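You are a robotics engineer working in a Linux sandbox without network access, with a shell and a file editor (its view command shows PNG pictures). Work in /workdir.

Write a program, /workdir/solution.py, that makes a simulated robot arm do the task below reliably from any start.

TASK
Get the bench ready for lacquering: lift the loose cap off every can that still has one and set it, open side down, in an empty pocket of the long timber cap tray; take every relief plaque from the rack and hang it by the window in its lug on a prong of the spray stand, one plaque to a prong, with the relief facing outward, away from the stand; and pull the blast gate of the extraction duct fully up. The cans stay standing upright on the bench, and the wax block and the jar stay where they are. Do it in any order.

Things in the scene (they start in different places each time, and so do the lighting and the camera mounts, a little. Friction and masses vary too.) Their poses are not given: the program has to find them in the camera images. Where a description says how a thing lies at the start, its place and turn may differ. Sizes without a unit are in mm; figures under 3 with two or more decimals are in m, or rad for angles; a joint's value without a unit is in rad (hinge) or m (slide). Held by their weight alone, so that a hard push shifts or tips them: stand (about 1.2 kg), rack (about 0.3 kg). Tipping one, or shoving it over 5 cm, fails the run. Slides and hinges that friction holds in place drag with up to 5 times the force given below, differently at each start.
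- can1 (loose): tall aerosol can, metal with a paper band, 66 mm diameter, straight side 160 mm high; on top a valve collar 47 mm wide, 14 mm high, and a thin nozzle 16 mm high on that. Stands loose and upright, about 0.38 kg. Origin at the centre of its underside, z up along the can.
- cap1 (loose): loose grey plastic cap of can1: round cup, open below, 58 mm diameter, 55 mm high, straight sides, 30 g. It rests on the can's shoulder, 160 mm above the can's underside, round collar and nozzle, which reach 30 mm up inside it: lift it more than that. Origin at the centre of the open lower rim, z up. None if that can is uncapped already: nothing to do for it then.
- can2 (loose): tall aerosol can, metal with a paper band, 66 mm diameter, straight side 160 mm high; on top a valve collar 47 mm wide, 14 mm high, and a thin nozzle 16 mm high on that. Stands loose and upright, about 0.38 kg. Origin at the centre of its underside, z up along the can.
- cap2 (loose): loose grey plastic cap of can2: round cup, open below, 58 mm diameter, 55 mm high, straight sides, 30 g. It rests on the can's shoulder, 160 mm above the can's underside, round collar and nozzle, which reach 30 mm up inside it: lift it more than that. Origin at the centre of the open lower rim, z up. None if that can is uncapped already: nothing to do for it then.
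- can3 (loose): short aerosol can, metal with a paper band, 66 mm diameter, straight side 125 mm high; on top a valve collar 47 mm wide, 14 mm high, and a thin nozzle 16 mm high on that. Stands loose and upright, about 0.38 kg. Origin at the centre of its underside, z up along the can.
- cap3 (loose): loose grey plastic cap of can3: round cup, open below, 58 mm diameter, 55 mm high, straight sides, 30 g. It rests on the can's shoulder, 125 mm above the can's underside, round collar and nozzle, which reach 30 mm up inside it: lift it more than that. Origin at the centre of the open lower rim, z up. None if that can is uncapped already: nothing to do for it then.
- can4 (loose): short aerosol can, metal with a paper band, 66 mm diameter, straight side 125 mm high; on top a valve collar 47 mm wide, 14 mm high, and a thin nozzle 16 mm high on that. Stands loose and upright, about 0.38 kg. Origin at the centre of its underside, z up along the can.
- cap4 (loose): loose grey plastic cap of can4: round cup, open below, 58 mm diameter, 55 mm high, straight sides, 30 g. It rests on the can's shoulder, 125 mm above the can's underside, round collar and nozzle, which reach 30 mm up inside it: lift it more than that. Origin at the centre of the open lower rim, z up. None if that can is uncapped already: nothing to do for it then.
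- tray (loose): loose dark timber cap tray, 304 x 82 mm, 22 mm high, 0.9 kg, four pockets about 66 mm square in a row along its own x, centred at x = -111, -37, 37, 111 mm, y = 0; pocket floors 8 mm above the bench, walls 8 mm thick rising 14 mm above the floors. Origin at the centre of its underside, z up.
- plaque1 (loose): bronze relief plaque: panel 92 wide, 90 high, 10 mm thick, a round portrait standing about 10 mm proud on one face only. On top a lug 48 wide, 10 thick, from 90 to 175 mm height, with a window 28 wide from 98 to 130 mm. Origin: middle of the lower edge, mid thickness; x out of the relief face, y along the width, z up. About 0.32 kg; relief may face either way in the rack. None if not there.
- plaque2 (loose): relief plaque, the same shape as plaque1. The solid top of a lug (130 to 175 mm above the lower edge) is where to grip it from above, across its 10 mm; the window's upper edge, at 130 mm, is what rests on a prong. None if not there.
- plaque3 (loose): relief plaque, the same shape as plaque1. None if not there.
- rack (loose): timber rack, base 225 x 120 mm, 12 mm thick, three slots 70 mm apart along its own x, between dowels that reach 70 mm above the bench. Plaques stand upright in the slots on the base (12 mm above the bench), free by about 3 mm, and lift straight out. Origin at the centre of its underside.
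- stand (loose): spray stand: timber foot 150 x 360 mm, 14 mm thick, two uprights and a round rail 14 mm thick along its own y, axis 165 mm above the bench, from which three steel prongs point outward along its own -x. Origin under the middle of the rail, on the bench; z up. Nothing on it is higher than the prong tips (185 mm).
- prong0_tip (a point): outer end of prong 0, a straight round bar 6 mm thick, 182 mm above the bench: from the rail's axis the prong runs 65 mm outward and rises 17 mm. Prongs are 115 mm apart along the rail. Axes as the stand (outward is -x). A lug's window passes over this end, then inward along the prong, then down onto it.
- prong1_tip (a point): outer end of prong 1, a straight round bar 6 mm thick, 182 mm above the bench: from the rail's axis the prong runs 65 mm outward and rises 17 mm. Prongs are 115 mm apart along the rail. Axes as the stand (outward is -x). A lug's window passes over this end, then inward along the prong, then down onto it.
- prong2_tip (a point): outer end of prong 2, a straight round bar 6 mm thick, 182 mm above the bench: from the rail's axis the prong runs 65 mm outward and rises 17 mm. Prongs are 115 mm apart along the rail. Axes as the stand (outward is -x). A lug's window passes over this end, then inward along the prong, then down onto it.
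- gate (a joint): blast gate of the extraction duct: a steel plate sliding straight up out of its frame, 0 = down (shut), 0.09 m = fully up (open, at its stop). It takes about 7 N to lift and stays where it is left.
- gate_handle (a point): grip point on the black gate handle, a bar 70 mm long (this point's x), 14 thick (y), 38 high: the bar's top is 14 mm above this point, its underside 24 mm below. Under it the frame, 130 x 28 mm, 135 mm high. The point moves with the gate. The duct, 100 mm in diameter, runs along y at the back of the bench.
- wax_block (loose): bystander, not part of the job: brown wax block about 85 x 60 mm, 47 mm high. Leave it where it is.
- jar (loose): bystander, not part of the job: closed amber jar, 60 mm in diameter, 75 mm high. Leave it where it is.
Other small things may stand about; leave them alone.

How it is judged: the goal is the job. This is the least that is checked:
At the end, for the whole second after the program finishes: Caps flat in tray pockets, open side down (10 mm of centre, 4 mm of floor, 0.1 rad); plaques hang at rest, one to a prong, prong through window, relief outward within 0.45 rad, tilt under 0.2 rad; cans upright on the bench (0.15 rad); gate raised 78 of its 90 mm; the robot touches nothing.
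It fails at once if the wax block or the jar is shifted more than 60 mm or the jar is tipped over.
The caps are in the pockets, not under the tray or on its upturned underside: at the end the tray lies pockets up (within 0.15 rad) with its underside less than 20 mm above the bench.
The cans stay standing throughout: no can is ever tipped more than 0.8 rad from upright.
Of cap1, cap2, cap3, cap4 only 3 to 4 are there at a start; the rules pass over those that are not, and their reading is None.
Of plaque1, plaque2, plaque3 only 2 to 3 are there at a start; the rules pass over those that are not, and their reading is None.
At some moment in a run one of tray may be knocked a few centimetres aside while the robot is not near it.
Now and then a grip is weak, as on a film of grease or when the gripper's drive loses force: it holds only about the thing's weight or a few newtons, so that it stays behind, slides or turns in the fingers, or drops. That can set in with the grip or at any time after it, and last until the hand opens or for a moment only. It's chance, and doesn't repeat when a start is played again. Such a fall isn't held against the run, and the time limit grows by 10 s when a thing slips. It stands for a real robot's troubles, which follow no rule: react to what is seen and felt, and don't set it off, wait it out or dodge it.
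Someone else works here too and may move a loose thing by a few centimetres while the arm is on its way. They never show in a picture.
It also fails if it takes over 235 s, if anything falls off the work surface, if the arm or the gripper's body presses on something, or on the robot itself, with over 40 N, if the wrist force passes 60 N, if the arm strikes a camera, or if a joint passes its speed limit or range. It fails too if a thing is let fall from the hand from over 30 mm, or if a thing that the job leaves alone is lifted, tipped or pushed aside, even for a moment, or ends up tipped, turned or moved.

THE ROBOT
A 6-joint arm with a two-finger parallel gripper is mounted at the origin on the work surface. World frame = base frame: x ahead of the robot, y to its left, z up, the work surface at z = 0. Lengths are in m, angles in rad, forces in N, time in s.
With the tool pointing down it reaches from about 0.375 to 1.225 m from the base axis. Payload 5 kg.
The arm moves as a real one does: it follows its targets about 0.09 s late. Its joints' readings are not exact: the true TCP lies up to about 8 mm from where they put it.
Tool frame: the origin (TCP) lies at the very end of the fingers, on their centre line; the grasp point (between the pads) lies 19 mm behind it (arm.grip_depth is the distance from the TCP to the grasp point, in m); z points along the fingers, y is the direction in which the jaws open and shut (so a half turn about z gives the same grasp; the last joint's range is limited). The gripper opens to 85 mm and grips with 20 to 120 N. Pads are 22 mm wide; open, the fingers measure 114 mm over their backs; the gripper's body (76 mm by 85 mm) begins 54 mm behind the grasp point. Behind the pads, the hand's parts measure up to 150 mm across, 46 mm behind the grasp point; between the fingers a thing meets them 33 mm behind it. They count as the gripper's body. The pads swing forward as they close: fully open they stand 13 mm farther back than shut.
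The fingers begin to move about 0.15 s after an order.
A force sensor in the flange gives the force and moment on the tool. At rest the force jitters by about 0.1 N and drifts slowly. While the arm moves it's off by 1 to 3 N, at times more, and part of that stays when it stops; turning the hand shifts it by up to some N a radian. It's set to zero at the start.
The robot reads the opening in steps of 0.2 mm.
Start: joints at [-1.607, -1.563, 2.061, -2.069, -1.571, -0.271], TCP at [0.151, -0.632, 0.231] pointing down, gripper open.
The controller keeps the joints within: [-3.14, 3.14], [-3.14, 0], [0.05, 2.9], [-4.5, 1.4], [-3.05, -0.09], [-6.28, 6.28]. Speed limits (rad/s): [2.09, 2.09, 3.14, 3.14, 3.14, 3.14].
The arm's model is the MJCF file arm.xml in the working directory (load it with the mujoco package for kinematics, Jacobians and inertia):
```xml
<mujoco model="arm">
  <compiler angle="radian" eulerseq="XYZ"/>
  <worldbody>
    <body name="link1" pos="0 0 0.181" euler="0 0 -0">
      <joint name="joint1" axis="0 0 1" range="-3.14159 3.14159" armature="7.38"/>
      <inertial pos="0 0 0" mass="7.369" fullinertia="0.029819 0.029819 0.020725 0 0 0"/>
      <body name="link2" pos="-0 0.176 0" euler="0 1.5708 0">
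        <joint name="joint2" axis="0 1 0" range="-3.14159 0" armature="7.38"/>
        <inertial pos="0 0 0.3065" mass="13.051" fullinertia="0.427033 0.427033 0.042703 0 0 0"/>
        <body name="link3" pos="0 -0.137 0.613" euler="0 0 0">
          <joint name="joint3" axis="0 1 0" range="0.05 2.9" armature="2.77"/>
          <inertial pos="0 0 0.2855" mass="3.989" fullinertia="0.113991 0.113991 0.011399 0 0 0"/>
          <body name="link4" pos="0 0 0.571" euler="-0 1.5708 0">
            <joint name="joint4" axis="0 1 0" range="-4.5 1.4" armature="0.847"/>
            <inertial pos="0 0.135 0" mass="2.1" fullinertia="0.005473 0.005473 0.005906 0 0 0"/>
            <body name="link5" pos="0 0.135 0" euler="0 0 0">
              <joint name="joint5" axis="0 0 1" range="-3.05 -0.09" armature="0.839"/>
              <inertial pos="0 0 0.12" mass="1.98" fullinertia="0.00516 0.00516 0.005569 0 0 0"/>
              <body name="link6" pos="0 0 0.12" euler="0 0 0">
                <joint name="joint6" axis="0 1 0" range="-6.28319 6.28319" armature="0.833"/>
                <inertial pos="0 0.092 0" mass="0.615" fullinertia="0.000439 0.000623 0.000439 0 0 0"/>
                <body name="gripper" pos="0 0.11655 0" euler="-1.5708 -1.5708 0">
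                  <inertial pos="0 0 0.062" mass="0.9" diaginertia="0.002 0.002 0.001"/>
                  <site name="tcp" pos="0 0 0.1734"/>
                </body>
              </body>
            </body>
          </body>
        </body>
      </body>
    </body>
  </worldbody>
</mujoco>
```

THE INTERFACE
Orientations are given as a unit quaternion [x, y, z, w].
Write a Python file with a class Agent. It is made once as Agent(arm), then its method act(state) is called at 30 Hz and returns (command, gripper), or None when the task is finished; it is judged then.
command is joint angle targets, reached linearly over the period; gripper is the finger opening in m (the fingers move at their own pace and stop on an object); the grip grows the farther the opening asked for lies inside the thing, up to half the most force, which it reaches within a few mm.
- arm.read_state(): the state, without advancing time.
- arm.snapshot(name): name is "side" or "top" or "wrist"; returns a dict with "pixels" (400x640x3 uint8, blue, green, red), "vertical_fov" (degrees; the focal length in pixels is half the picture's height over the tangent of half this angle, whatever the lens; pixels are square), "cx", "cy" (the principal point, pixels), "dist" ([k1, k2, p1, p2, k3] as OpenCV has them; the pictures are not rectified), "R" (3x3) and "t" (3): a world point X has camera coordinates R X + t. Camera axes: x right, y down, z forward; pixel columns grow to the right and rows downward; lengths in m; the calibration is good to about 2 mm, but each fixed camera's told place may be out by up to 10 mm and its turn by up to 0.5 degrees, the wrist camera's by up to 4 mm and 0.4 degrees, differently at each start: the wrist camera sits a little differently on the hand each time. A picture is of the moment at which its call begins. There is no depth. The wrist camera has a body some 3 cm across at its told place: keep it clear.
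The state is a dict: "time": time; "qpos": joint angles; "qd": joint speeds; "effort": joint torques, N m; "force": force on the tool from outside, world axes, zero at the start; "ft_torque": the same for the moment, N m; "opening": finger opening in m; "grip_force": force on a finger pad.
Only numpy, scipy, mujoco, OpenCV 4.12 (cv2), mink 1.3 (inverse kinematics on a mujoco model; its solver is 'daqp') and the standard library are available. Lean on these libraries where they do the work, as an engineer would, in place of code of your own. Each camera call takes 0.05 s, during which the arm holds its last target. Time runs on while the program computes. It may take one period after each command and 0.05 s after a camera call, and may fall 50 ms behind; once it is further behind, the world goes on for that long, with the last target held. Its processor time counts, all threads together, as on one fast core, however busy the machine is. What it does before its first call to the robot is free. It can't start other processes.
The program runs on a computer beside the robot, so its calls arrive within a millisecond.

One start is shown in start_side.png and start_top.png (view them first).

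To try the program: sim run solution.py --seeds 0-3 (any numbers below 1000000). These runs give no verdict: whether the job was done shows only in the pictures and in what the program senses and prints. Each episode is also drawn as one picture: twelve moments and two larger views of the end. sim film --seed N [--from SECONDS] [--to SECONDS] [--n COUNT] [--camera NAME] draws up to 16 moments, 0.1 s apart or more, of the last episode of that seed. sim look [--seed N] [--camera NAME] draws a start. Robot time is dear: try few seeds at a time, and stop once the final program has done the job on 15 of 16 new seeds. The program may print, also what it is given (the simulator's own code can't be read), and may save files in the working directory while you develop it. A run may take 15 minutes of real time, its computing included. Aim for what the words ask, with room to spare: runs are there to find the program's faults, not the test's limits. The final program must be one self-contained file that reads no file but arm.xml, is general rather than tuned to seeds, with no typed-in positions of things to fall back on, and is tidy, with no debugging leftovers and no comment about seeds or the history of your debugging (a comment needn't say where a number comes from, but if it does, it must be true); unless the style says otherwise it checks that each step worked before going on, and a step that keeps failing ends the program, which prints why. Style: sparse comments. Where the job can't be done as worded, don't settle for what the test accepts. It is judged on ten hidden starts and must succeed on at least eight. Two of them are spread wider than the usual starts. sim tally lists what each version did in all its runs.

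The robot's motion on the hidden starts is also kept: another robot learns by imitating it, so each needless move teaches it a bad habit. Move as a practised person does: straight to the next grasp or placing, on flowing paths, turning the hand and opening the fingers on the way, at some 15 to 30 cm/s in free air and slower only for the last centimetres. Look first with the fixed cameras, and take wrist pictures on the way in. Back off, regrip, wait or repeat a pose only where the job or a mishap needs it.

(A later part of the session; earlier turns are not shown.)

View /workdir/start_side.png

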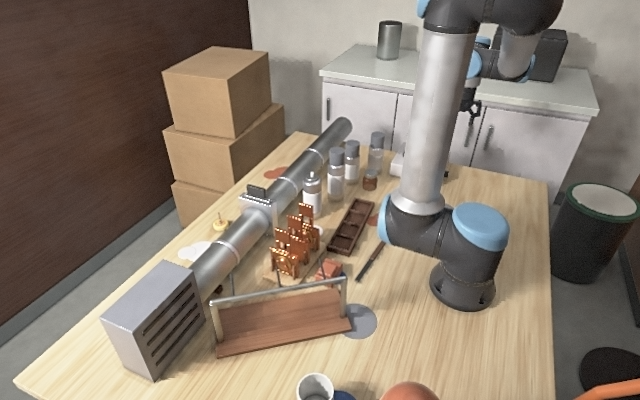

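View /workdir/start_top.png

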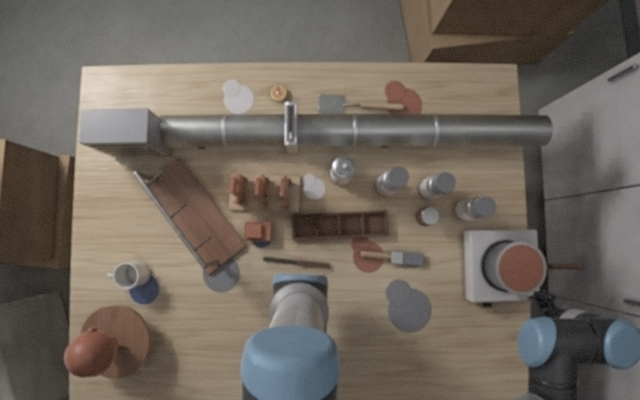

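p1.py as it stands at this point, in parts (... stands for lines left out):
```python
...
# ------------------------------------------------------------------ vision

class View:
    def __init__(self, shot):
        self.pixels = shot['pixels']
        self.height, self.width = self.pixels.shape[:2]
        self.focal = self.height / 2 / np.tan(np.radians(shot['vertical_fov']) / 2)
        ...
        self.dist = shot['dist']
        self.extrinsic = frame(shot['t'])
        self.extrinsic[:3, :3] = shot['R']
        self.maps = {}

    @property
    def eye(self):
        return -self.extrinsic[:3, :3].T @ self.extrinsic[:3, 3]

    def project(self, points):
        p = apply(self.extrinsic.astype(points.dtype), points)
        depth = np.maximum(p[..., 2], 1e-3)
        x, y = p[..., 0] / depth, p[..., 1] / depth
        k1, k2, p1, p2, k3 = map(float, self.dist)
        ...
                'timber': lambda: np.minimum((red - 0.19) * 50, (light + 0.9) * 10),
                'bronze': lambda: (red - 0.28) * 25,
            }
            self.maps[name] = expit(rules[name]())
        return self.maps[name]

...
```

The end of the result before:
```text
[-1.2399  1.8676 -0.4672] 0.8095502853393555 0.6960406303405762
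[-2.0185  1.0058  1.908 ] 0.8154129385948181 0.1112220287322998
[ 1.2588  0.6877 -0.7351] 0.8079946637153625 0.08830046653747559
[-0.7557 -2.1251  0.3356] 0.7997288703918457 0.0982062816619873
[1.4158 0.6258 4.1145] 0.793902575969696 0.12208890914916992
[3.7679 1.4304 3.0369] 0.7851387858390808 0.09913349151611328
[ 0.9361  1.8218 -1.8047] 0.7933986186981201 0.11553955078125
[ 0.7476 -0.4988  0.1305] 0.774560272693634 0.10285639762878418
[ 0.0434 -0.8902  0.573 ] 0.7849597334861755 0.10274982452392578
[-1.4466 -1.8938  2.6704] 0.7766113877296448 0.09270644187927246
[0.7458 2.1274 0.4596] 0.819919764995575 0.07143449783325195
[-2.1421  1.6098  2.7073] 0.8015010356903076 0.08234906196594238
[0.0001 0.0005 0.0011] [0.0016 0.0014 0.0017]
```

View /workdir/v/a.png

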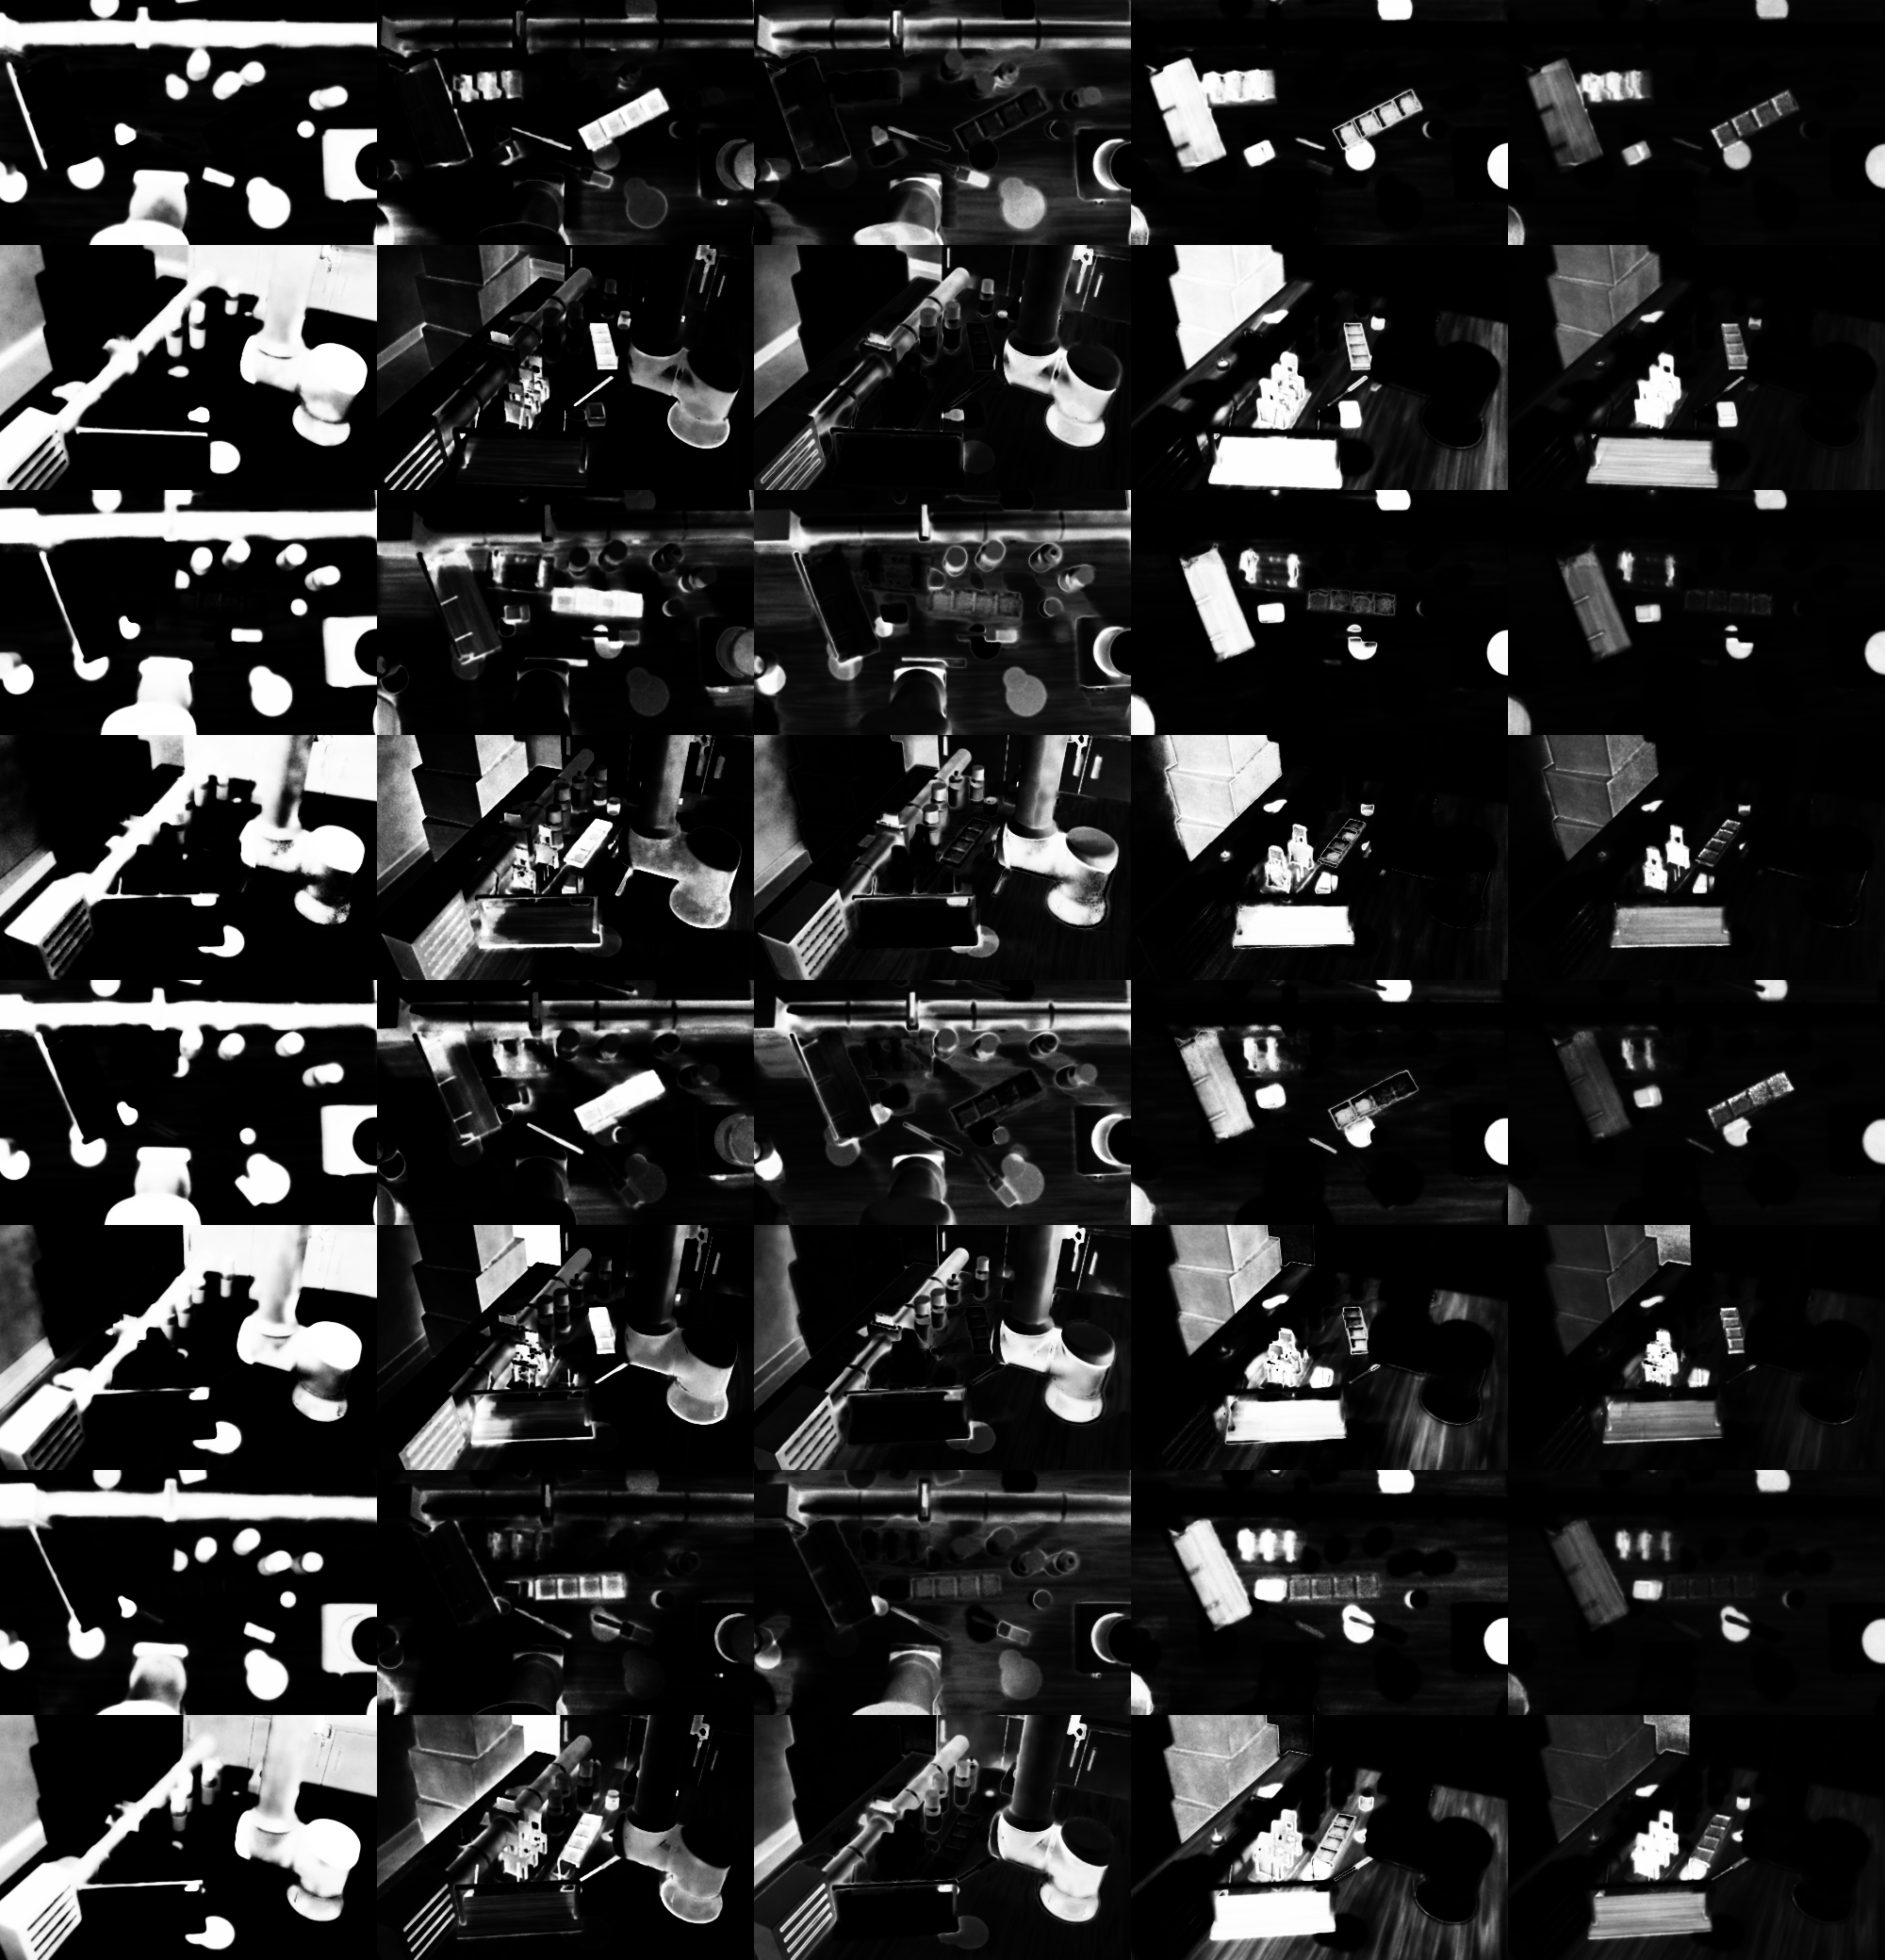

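```bash
cd /workdir; python - <<'E'
s=open('p1.py').read()
s=s.replace("""    def __init__(self, shot):
        self.pixels""","""    def __init__(self, shot, bench=None):
        self.pixels""")
s=s.replace("""        self.maps = {}
""","""        self.maps = {}
        self.bench = self.bench_tone() if bench is None else bench

    def bench_tone(self):
        uv = self.project(grid(span(0.9, 0.02) + 0.9, span(0.9, 0.02), [0]))
        red, yellow = (self.sample(t, uv[self.contains(uv)][None])[0] for t in self.tones[:2])
        wood = (yellow > 0.07) & (red < 0.22)
        return float(np.median(red[wood])), float(np.median(yellow[wood]))
""")
a=s.index("            rules = {");b=s.index("            self.maps[name] = expit")
s=s[:a]+"""            warmth, redder = (red + yellow) / sum(self.bench), red - self.bench[0]
            rules = {
                'grey': lambda: (0.55 - warmth) * 10,
                'plain': lambda: np.minimum((0.55 - warmth) * 10, (12 - self.tensor[0]) / 4),
                'dark': lambda: np.minimum((-0.4 - light) * 10, (warmth - 0.45) * 10),
                'black': lambda: np.minimum((-0.2 - light) * 8, (0.8 - warmth) * 6),
                'timber': lambda: np.minimum((redder - 0.07) * 50, (light + 0.9) * 10),
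                'bronze': lambda: (redder - 0.15) * 25,
            }
"""+s[b:]
open('p1.py','w').write(s)
E
cat > p2.py <<'E'


def bench_points(step, z):
    """The part of the surface in front of the robot that the hand can reach."""
    xs, ys = np.arange(0.1, 1.0, step), span(0.8, step)
    return grid(xs, ys, [z]).reshape(len(xs), len(ys), 3)


def find_slab(view, colour, z, size, yaws):
    """Frame of the rectangle of this size and colour that stands out best."""
    step = 0.006
    points = bench_points(step, z)
    image = view.sample(view.colour(colour), view.project(points))
    axis = span(max(size) / 2 + 0.05, step)
    cells = grid(axis, axis, [0])
    best = -np.inf, None
    for yaw in yaws:
        outside = (np.abs(apply(frame(yaw=-yaw), cells)[:, :2]) - np.array(size) / 2).max(1)
        core, border = outside < 0, (outside > 0) & (outside < 0.02)
        kernel = (core / core.sum() - 0.7 * border / border.sum()).reshape(len(axis), -1)
        match = cv2.filter2D(image, -1, kernel, borderType=cv2.BORDER_CONSTANT)
        if match.max() > best[0]:
            best = match.max(), frame(points.reshape(-1, 3)[match.argmax()] * (1, 1, 0), yaw)
    return best[1]


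def scan(scene, group, views, spots, yaws=(0.0,)):
    """Scores for the group's first thing standing at each of the spots, at each yaw."""
    poses, scores = [np.zeros((0, 4))], [np.zeros(0)]
    tiles, member = np.unique(np.round(spots[:, :2] / 0.12), axis=0, return_inverse=True)
    for tile, yaw in itertools.product(range(len(tiles)), yaws):
        here = spots[member.ravel() == tile]
        scene.move(group, frame(here.mean(0), yaw))
        offsets = np.c_[apply(np.linalg.inv(group[0].pose), here), np.zeros(len(here))]
        poses.append(np.c_[here, np.full(len(here), yaw)])
        scores.append(sum(scene.score(group, view, offsets, 1.0, 80) for view in views) / len(views))
    return np.vstack(poses), np.hstack(scores)


def coloured(views, colour, z, above, step=0.005):
    """Spots at height z over which every camera sees this colour."""
    spots = bench_points(step, z)
    seen = np.min([view.sample(view.colour(colour), view.project(spots + above * UP)) for view in views], 0)
    return spots[(seen > 0.2) & (np.hypot(spots[..., 0], spots[..., 1]) > 0.3)]


def register(scene, thing, view):
    """Shift a fixed camera so that it agrees with where the thing is believed to be."""
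    pose = thing.pose
    scene.search([thing], [view], grid(span(0.03, 0.003), span(0.03, 0.003), [0], [0]))
    view.extrinsic = view.extrinsic @ frame(thing.position - pose[:3, 3])
    thing.pose = pose


def survey(scene, top, side):
    """Rough poses of everything, from the two fixed cameras."""
    views = top, side
    nearby = grid(span(0.016, 0.004), span(0.016, 0.004), [0], span(0.06, 0.03))
    flat = (0.01, 0.01, 0, 0, 0, 0.05)
    half_turn = np.arange(0, np.pi, np.pi / 30)

    scene.tray.pose = find_slab(top, 'dark', 0.02, (0.304, 0.082), half_turn)
    scene.search([scene.tray], [top], nearby)
    scene.refine([scene.tray], top, flat, (2, 2))

    foot = find_slab(top, 'timber', 0.014, (0.15, 0.36), half_turn)
    options = []
    for yaw in (0, np.pi):
        scene.stand.pose = foot @ frame(yaw=yaw) @ frame((-STAND.boxes[0, 0].mean(), 0, 0))
        options.append((scene.search([scene.stand], [top], nearby), scene.stand.pose))
    scene.stand.pose = max(options, key=lambda o: o[0])[1]
    scene.refine([scene.stand], top, flat, (2, 2))
    register(scene, scene.stand, side)

    duct = find_slab(top, 'grey', 0.062, (0.1, 0.9), span(0.08, 0.02))
    spots = coloured([top], 'black', HANDLE_TOP, 0, 0.003)
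    spots = spots[np.abs(apply(np.linalg.inv(duct), spots)[:, 0]) < 0.025]
    gate = [scene.handle, scene.frame, scene.duct]
    scene.handle.pose, scene.frame.pose, scene.duct.pose = frame(HANDLE_TOP * UP), frame(), None
    poses, scores = scan(scene, gate[:2], views, spots, [heading(duct)])
    if not len(scores):
        raise Failure('the gate is not to be seen')
    best = poses[scores.argmax()]
    scene.move(gate[:2], frame(best[:3], best[3]))
    scene.duct.pose = scene.frame.pose

    survey_plaques(scene, views)
    register(scene, scene.tray, side)
    survey_cans(scene, views)


def survey_plaques(scene, views):
    first = scene.plaques[0]
    first.pose = frame()
    spots = coloured(views[1:], 'bronze', RACK_FLOOR, 0.155, 0.004)
    seen = views[0].sample(views[0].colour('timber'), views[0].project(spots + 0.17 * UP)[None])[0]
    spots = spots[(seen > 0.2) & (np.abs(apply(np.linalg.inv(scene.duct.pose), spots)[:, 0]) > 0.05)]
    poses, scores = scan(scene, [first], views, spots, np.arange(0, np.pi, np.pi / 12))
    if not len(scores):
        raise Failure('no plaque is to be seen')
    best = poses[scores.argmax()]
    first.pose = frame(best[:3], best[3])
    scene.search([first], views, grid(span(0.004, 0.002), span(0.006, 0.003), [0], span(0.16, 0.04)), 1.0)
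    slots = [0]
    for plaque in scene.plaques[1:]:
        options = []
        for slot in set(range(max(slots) - 2, min(slots) + 3)) - set(slots):
            plaque.pose = first.pose @ frame((slot * SLOT_PITCH, 0, 0))
            offsets = grid(span(0.009, 0.003), span(0.021, 0.003), [0], span(0.08, 0.08))
            options.append((scene.search([plaque], views, offsets, 1.0), slot, plaque.pose))
        score, slot, plaque.pose = max(options, key=lambda o: o[0])
        if DEBUG: print('plaque', round(scores.max(), 2), [(round(o[0], 2), o[1]) for o in options])
        slots.append(slot)
        if score < 0.6 * scores.max():
            plaque.pose = None
            break


def survey_cans(scene, views):
    can, cap = scene.cans[0], scene.caps[0]
    found = []
    for height, capped in itertools.product(CAN_HEIGHTS, (True, False)):
        can.pose, cap.pose = frame(), frame() if capped else None
        spots = coloured(views[:1], 'grey', height, CAP_HEIGHT if capped else 0.014)
        band = views[1].sample(views[1].colour('grey'), views[1].project(spots + 0.02 * UP)[None])[0]
        spots = spots[(band > 0.2) & (apply(np.linalg.inv(scene.duct.pose), spots)[:, 0] < -0.065)]
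        poses, scores = scan(scene, [can, cap] if capped else [can], views, spots)
        found.append(np.c_[poses[:, :3], np.full(len(poses), capped), scores])
    found = np.vstack(found)
    for can, cap in zip(scene.cans, scene.caps):
        if not len(found):
            raise Failure('fewer than four cans are to be seen')
        best = found[found[:, 4].argmax()]
        can.pose = frame(best[:3])
        cap.pose = can.pose if best[3] else None
        near = np.linalg.norm(found[:, :2] - best[:2], axis=1) < 0.06
        if DEBUG: print('can', best, [round(found[near & (found[:,2]==h) & (found[:,3]==c), 4].max(initial=0), 2) for h in CAN_HEIGHTS for c in (1,0)])
        found = found[~near]
    if DEBUG: print('next', found[found[:, 4].argmax()])
    scene.jar.pose = frame()
    spots = coloured(views, 'grey', 0, 0.075)
    spots = spots[apply(np.linalg.inv(scene.duct.pose), spots)[:, 0] < -0.065]
    poses, scores = scan(scene, [scene.jar], views, spots)
    scene.jar.pose = frame(poses[scores.argmax(), :3]) if len(scores) else None
DEBUG=True
E
cat > t7.py <<'E'
from dev import *
exec(open('p1.py').read()+open('p2.py').read())
D=starts();ims=[];im2=[]
for i,d in enumerate(D):
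    t=time.process_time();sc=Scene();top,side=View(d['top']),View(d['side']);survey(sc,top,side);print(i,time.process_time()-t)
    ims.append(draw(sc,top)[180:600,200:1040]);im2.append(draw(sc,side)[220:780,340:860])
sheet(ims[:12],2);sheet(im2[:12],4,'v/b.png')
E
python t7.py
```

View /workdir/v/a.png

View /workdir/v/b.png

```text
plaque 0.71 [(np.float64(0.41), 1), (np.float64(0.23), 2), (np.float64(0.69), -1), (np.float64(0.7), -2)]
plaque 0.71 [(np.float64(0.69), -1)]
can [0.255  0.51   0.125  0.     0.7522] [np.float64(0.29), np.float64(0.75), np.float64(0.18), np.float64(0.44)]
can [ 0.52   -0.205   0.16    0.      0.7389] [np.float64(0.67), np.float64(0.67), np.float64(0.69), np.float64(0.74)]
can [ 0.485  -0.525   0.16    0.      0.7273] [np.float64(0.72), np.float64(0.7), np.float64(0.63), np.float64(0.73)]
can [ 0.58   -0.12    0.16    1.      0.7187] [np.float64(0.62), np.float64(0.6), np.float64(0.72), np.float64(0.7)]
next [ 0.56   -0.285   0.125   0.      0.6511]
0 5.3035858319999996
plaque 0.68 [(np.float64(0.24), 1), (np.float64(0.15), 2), (np.float64(0.58), -1), (np.float64(0.64), -2)]
plaque 0.68 [(np.float64(0.58), -1)]
can [ 0.565  -0.105   0.16    0.      0.6578] [np.float64(0.56), np.float64(0.55), np.float64(0.66), np.float64(0.66)]
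can [ 0.555  -0.335   0.16    0.      0.6571] [np.float64(0.38), np.float64(0.56), np.float64(0.46), np.float64(0.66)]
can [ 0.505  -0.485   0.125   1.      0.6535] [np.float64(0.65), np.float64(0.61), np.float64(0.53), np.float64(0.61)]
can [0.26   0.52   0.125  0.     0.6407] [np.float64(0.44), np.float64(0.64), np.float64(0.0), np.float64(0.32)]
next [ 0.16   -0.78    0.16    0.      0.6121]
1 5.068372435
plaque 0.64 [(np.float64(0.68), 1), (np.float64(0.28), 2), (np.float64(0.02), -1), (np.float64(0.12), -2)]
plaque 0.64 [(np.float64(0.28), 2), (np.float64(0.02), -1)]
can [ 0.545  -0.125   0.125   0.      0.6253] [np.float64(0.47), np.float64(0.63), np.float64(0.47), np.float64(0.55)]
can [ 0.51  -0.785  0.125  0.     0.591] [np.float64(0.59), np.float64(0.59), np.float64(0.57), np.float64(0.59)]
can [ 0.18   -0.785   0.125   1.      0.5888] [np.float64(0.59), np.float64(0.57), np.float64(0.58), np.float64(0.57)]
can [ 0.355  -0.695   0.125   0.      0.5783] [np.float64(0.48), np.float64(0.58), np.float64(0.47), np.float64(0.54)]
next [ 0.445  -0.785   0.125   0.      0.5715]
2 4.303362397000001
plaque 0.78 [(np.float64(0.22), 1), (np.float64(0.72), 2), (np.float64(0.11), -1), (np.float64(0.03), -2)]
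plaque 0.78 [(np.float64(0.22), 1)]
can [0.245  0.515  0.125  0.     0.7689] [np.float64(0.38), np.float64(0.77), np.float64(0.17), np.float64(0.56)]
can [ 0.565  -0.395   0.16    0.      0.6787] [np.float64(0.34), np.float64(0.55), np.float64(0.41), np.float64(0.68)]
can [ 0.5    -0.505   0.125   0.      0.6287] [np.float64(0.51), np.float64(0.63), np.float64(0.48), np.float64(0.58)]
can [ 0.13   -0.8     0.16    0.      0.6037] [np.float64(0.45), np.float64(0.57), np.float64(0.49), np.float64(0.6)]
next [ 0.565  -0.11    0.125   0.      0.5897]
3 4.924265129000002
plaque 0.75 [(np.float64(0.3), 1), (np.float64(0.1), 2), (np.float64(0.67), -1), (np.float64(0.1), -2)]
plaque 0.75 [(np.float64(0.3), 1), (np.float64(0.05), -2)]
can [0.25   0.495  0.125  0.     0.8059] [np.float64(0.29), np.float64(0.81), np.float64(0.09), np.float64(0.63)]
can [ 0.53  -0.475  0.125  0.     0.718] [np.float64(0.67), np.float64(0.72), np.float64(0.64), np.float64(0.68)]
can [ 0.57   -0.35    0.16    0.      0.7022] [np.float64(0.62), np.float64(0.69), np.float64(0.56), np.float64(0.7)]
can [ 0.475  -0.295   0.125   0.      0.6704] [np.float64(0.57), np.float64(0.67), np.float64(0.52), np.float64(0.67)]
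next [ 0.54   -0.02    0.16    0.      0.6612]
4 4.219605233999999
plaque 0.59 [(np.float64(0.28), 1), (np.float64(0.11), 2), (np.float64(0.62), -1), (np.float64(0.11), -2)]
plaque 0.59 [(np.float64(0.28), 1), (np.float64(0.09), -2)]
can [0.25   0.505  0.125  0.     0.7707] [np.float64(0.27), np.float64(0.77), np.float64(0.0), np.float64(0.39)]
can [ 0.575  -0.41    0.125   0.      0.6951] [np.float64(0.47), np.float64(0.7), np.float64(0.47), np.float64(0.59)]
can [ 0.475  -0.53    0.125   0.      0.6366] [np.float64(0.55), np.float64(0.64), np.float64(0.61), np.float64(0.63)]
can [ 0.14   -0.79    0.16    0.      0.6202] [np.float64(0.53), np.float64(0.61), np.float64(0.55), np.float64(0.62)]
next [ 0.7    -0.74    0.16    1.      0.5985]
5 5.7806978460000025
plaque 0.65 [(np.float64(0.57), 1), (np.float64(0.65), 2), (np.float64(0.07), -1), (np.float64(0.11), -2)]
plaque 0.65 [(np.float64(0.58), 1)]
can [0.245  0.5    0.125  0.     0.7951] [np.float64(0.31), np.float64(0.8), np.float64(0.09), np.float64(0.52)]
can [ 0.575  -0.27    0.16    0.      0.6857] [np.float64(0.57), np.float64(0.67), np.float64(0.59), np.float64(0.69)]
can [ 0.165  -0.355   0.16    0.      0.5927] [np.float64(0.57), np.float64(0.59), np.float64(0.56), np.float64(0.59)]
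can [ 0.51   -0.47    0.125   0.      0.5669] [np.float64(0.48), np.float64(0.57), np.float64(0.4), np.float64(0.54)]
next [ 0.5    -0.36    0.16    0.      0.5657]
6 4.719178078999999
plaque 0.68 [(np.float64(0.27), 1), (np.float64(0.04), 2), (np.float64(0.6), -1), (np.float64(0.1), -2)]
plaque 0.68 [(np.float64(0.27), 1), (np.float64(0.06), -2)]
can [ 0.48   -0.465   0.125   1.      0.7529] [np.float64(0.75), np.float64(0.74), np.float64(0.56), np.float64(0.71)]
can [ 0.535  -0.125   0.125   1.      0.6821] [np.float64(0.68), np.float64(0.68), np.float64(0.49), np.float64(0.65)]
can [ 0.56   -0.24    0.16    0.      0.6736] [np.float64(0.63), np.float64(0.64), np.float64(0.67), np.float64(0.67)]
can [0.245  0.515  0.125  0.     0.6156] [np.float64(0.39), np.float64(0.62), np.float64(0.0), np.float64(0.33)]
next [ 0.155  -0.78    0.16    0.      0.6011]
7 4.777329787000006
plaque 0.67 [(np.float64(0.2), 1), (np.float64(0.14), 2), (np.float64(0.65), -1), (np.float64(0.1), -2)]
plaque 0.67 [(np.float64(0.2), 1), (np.float64(0.06), -2)]
can [ 0.555  -0.22    0.16    0.      0.7613] [np.float64(0.67), np.float64(0.7), np.float64(0.74), np.float64(0.76)]
can [ 0.465 -0.13   0.16   0.     0.744] [np.float64(0.74), np.float64(0.74), np.float64(0.57), np.float64(0.74)]
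can [ 0.505  -0.305   0.16    0.      0.7146] [np.float64(0.67), np.float64(0.68), np.float64(0.68), np.float64(0.71)]
can [ 0.465 -0.405  0.16   0.     0.706] [np.float64(0.67), np.float64(0.7), np.float64(0.59), np.float64(0.71)]
next [0.25   0.52   0.125  0.     0.6509]
8 4.291077037999997
plaque 0.61 [(np.float64(0.56), 1), (np.float64(0.64), 2), (np.float64(0.07), -1), (np.float64(0.0), -2)]
plaque 0.61 [(np.float64(0.58), 1)]
can [0.25   0.51   0.125  0.     0.7329] [np.float64(0.29), np.float64(0.73), np.float64(0.43), np.float64(0.56)]
can [ 0.45   -0.44    0.125   1.      0.6717] [np.float64(0.67), np.float64(0.65), np.float64(0.56), np.float64(0.66)]
can [ 0.555  -0.265   0.16    0.      0.6417] [np.float64(0.6), np.float64(0.61), np.float64(0.49), np.float64(0.64)]
can [ 0.595  -0.4     0.125   0.      0.6239] [np.float64(0.53), np.float64(0.62), np.float64(0.58), np.float64(0.61)]
next [ 0.17  -0.345  0.16   0.     0.597]
9 4.197872455999999
plaque 0.65 [(np.float64(0.29), 1), (np.float64(0.21), 2), (np.float64(0.6), -1), (np.float64(0.02), -2)]
plaque 0.65 [(np.float64(0.29), 1), (np.float64(0.01), -2)]
can [0.26   0.51   0.125  0.     0.7373] [np.float64(0.27), np.float64(0.74), np.float64(0.0), np.float64(0.44)]
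can [ 0.53   -0.22    0.16    1.      0.6316] [np.float64(0.48), np.float64(0.49), np.float64(0.63), np.float64(0.58)]
can [ 0.525  -0.42    0.125   1.      0.6044] [np.float64(0.6), np.float64(0.55), np.float64(0.5), np.float64(0.58)]
can [ 0.56   -0.13    0.125   1.      0.6018] [np.float64(0.6), np.float64(0.54), np.float64(0.49), np.float64(0.53)]
next [ 0.49   -0.315   0.16    0.      0.5971]
10 4.245095070000005
plaque 0.64 [(np.float64(0.25), 1), (np.float64(0.19), 2), (np.float64(0.61), -1), (np.float64(0.61), -2)]
plaque 0.64 [(np.float64(0.61), -1)]
can [0.235  0.5    0.125  0.     0.6791] [np.float64(0.3), np.float64(0.68), np.float64(0.26), np.float64(0.53)]
can [ 0.46   -0.525   0.16    0.      0.5988] [np.float64(0.56), np.float64(0.59), np.float64(0.52), np.float64(0.6)]
can [ 0.16   -0.355   0.125   0.      0.5802] [np.float64(0.52), np.float64(0.58), np.float64(0.5), np.float64(0.58)]
can [ 0.385  -0.78    0.125   1.      0.5625] [np.float64(0.56), np.float64(0.54), np.float64(0.53), np.float64(0.53)]
next [ 0.18   -0.56    0.125   0.      0.5621]
11 5.5610152
```

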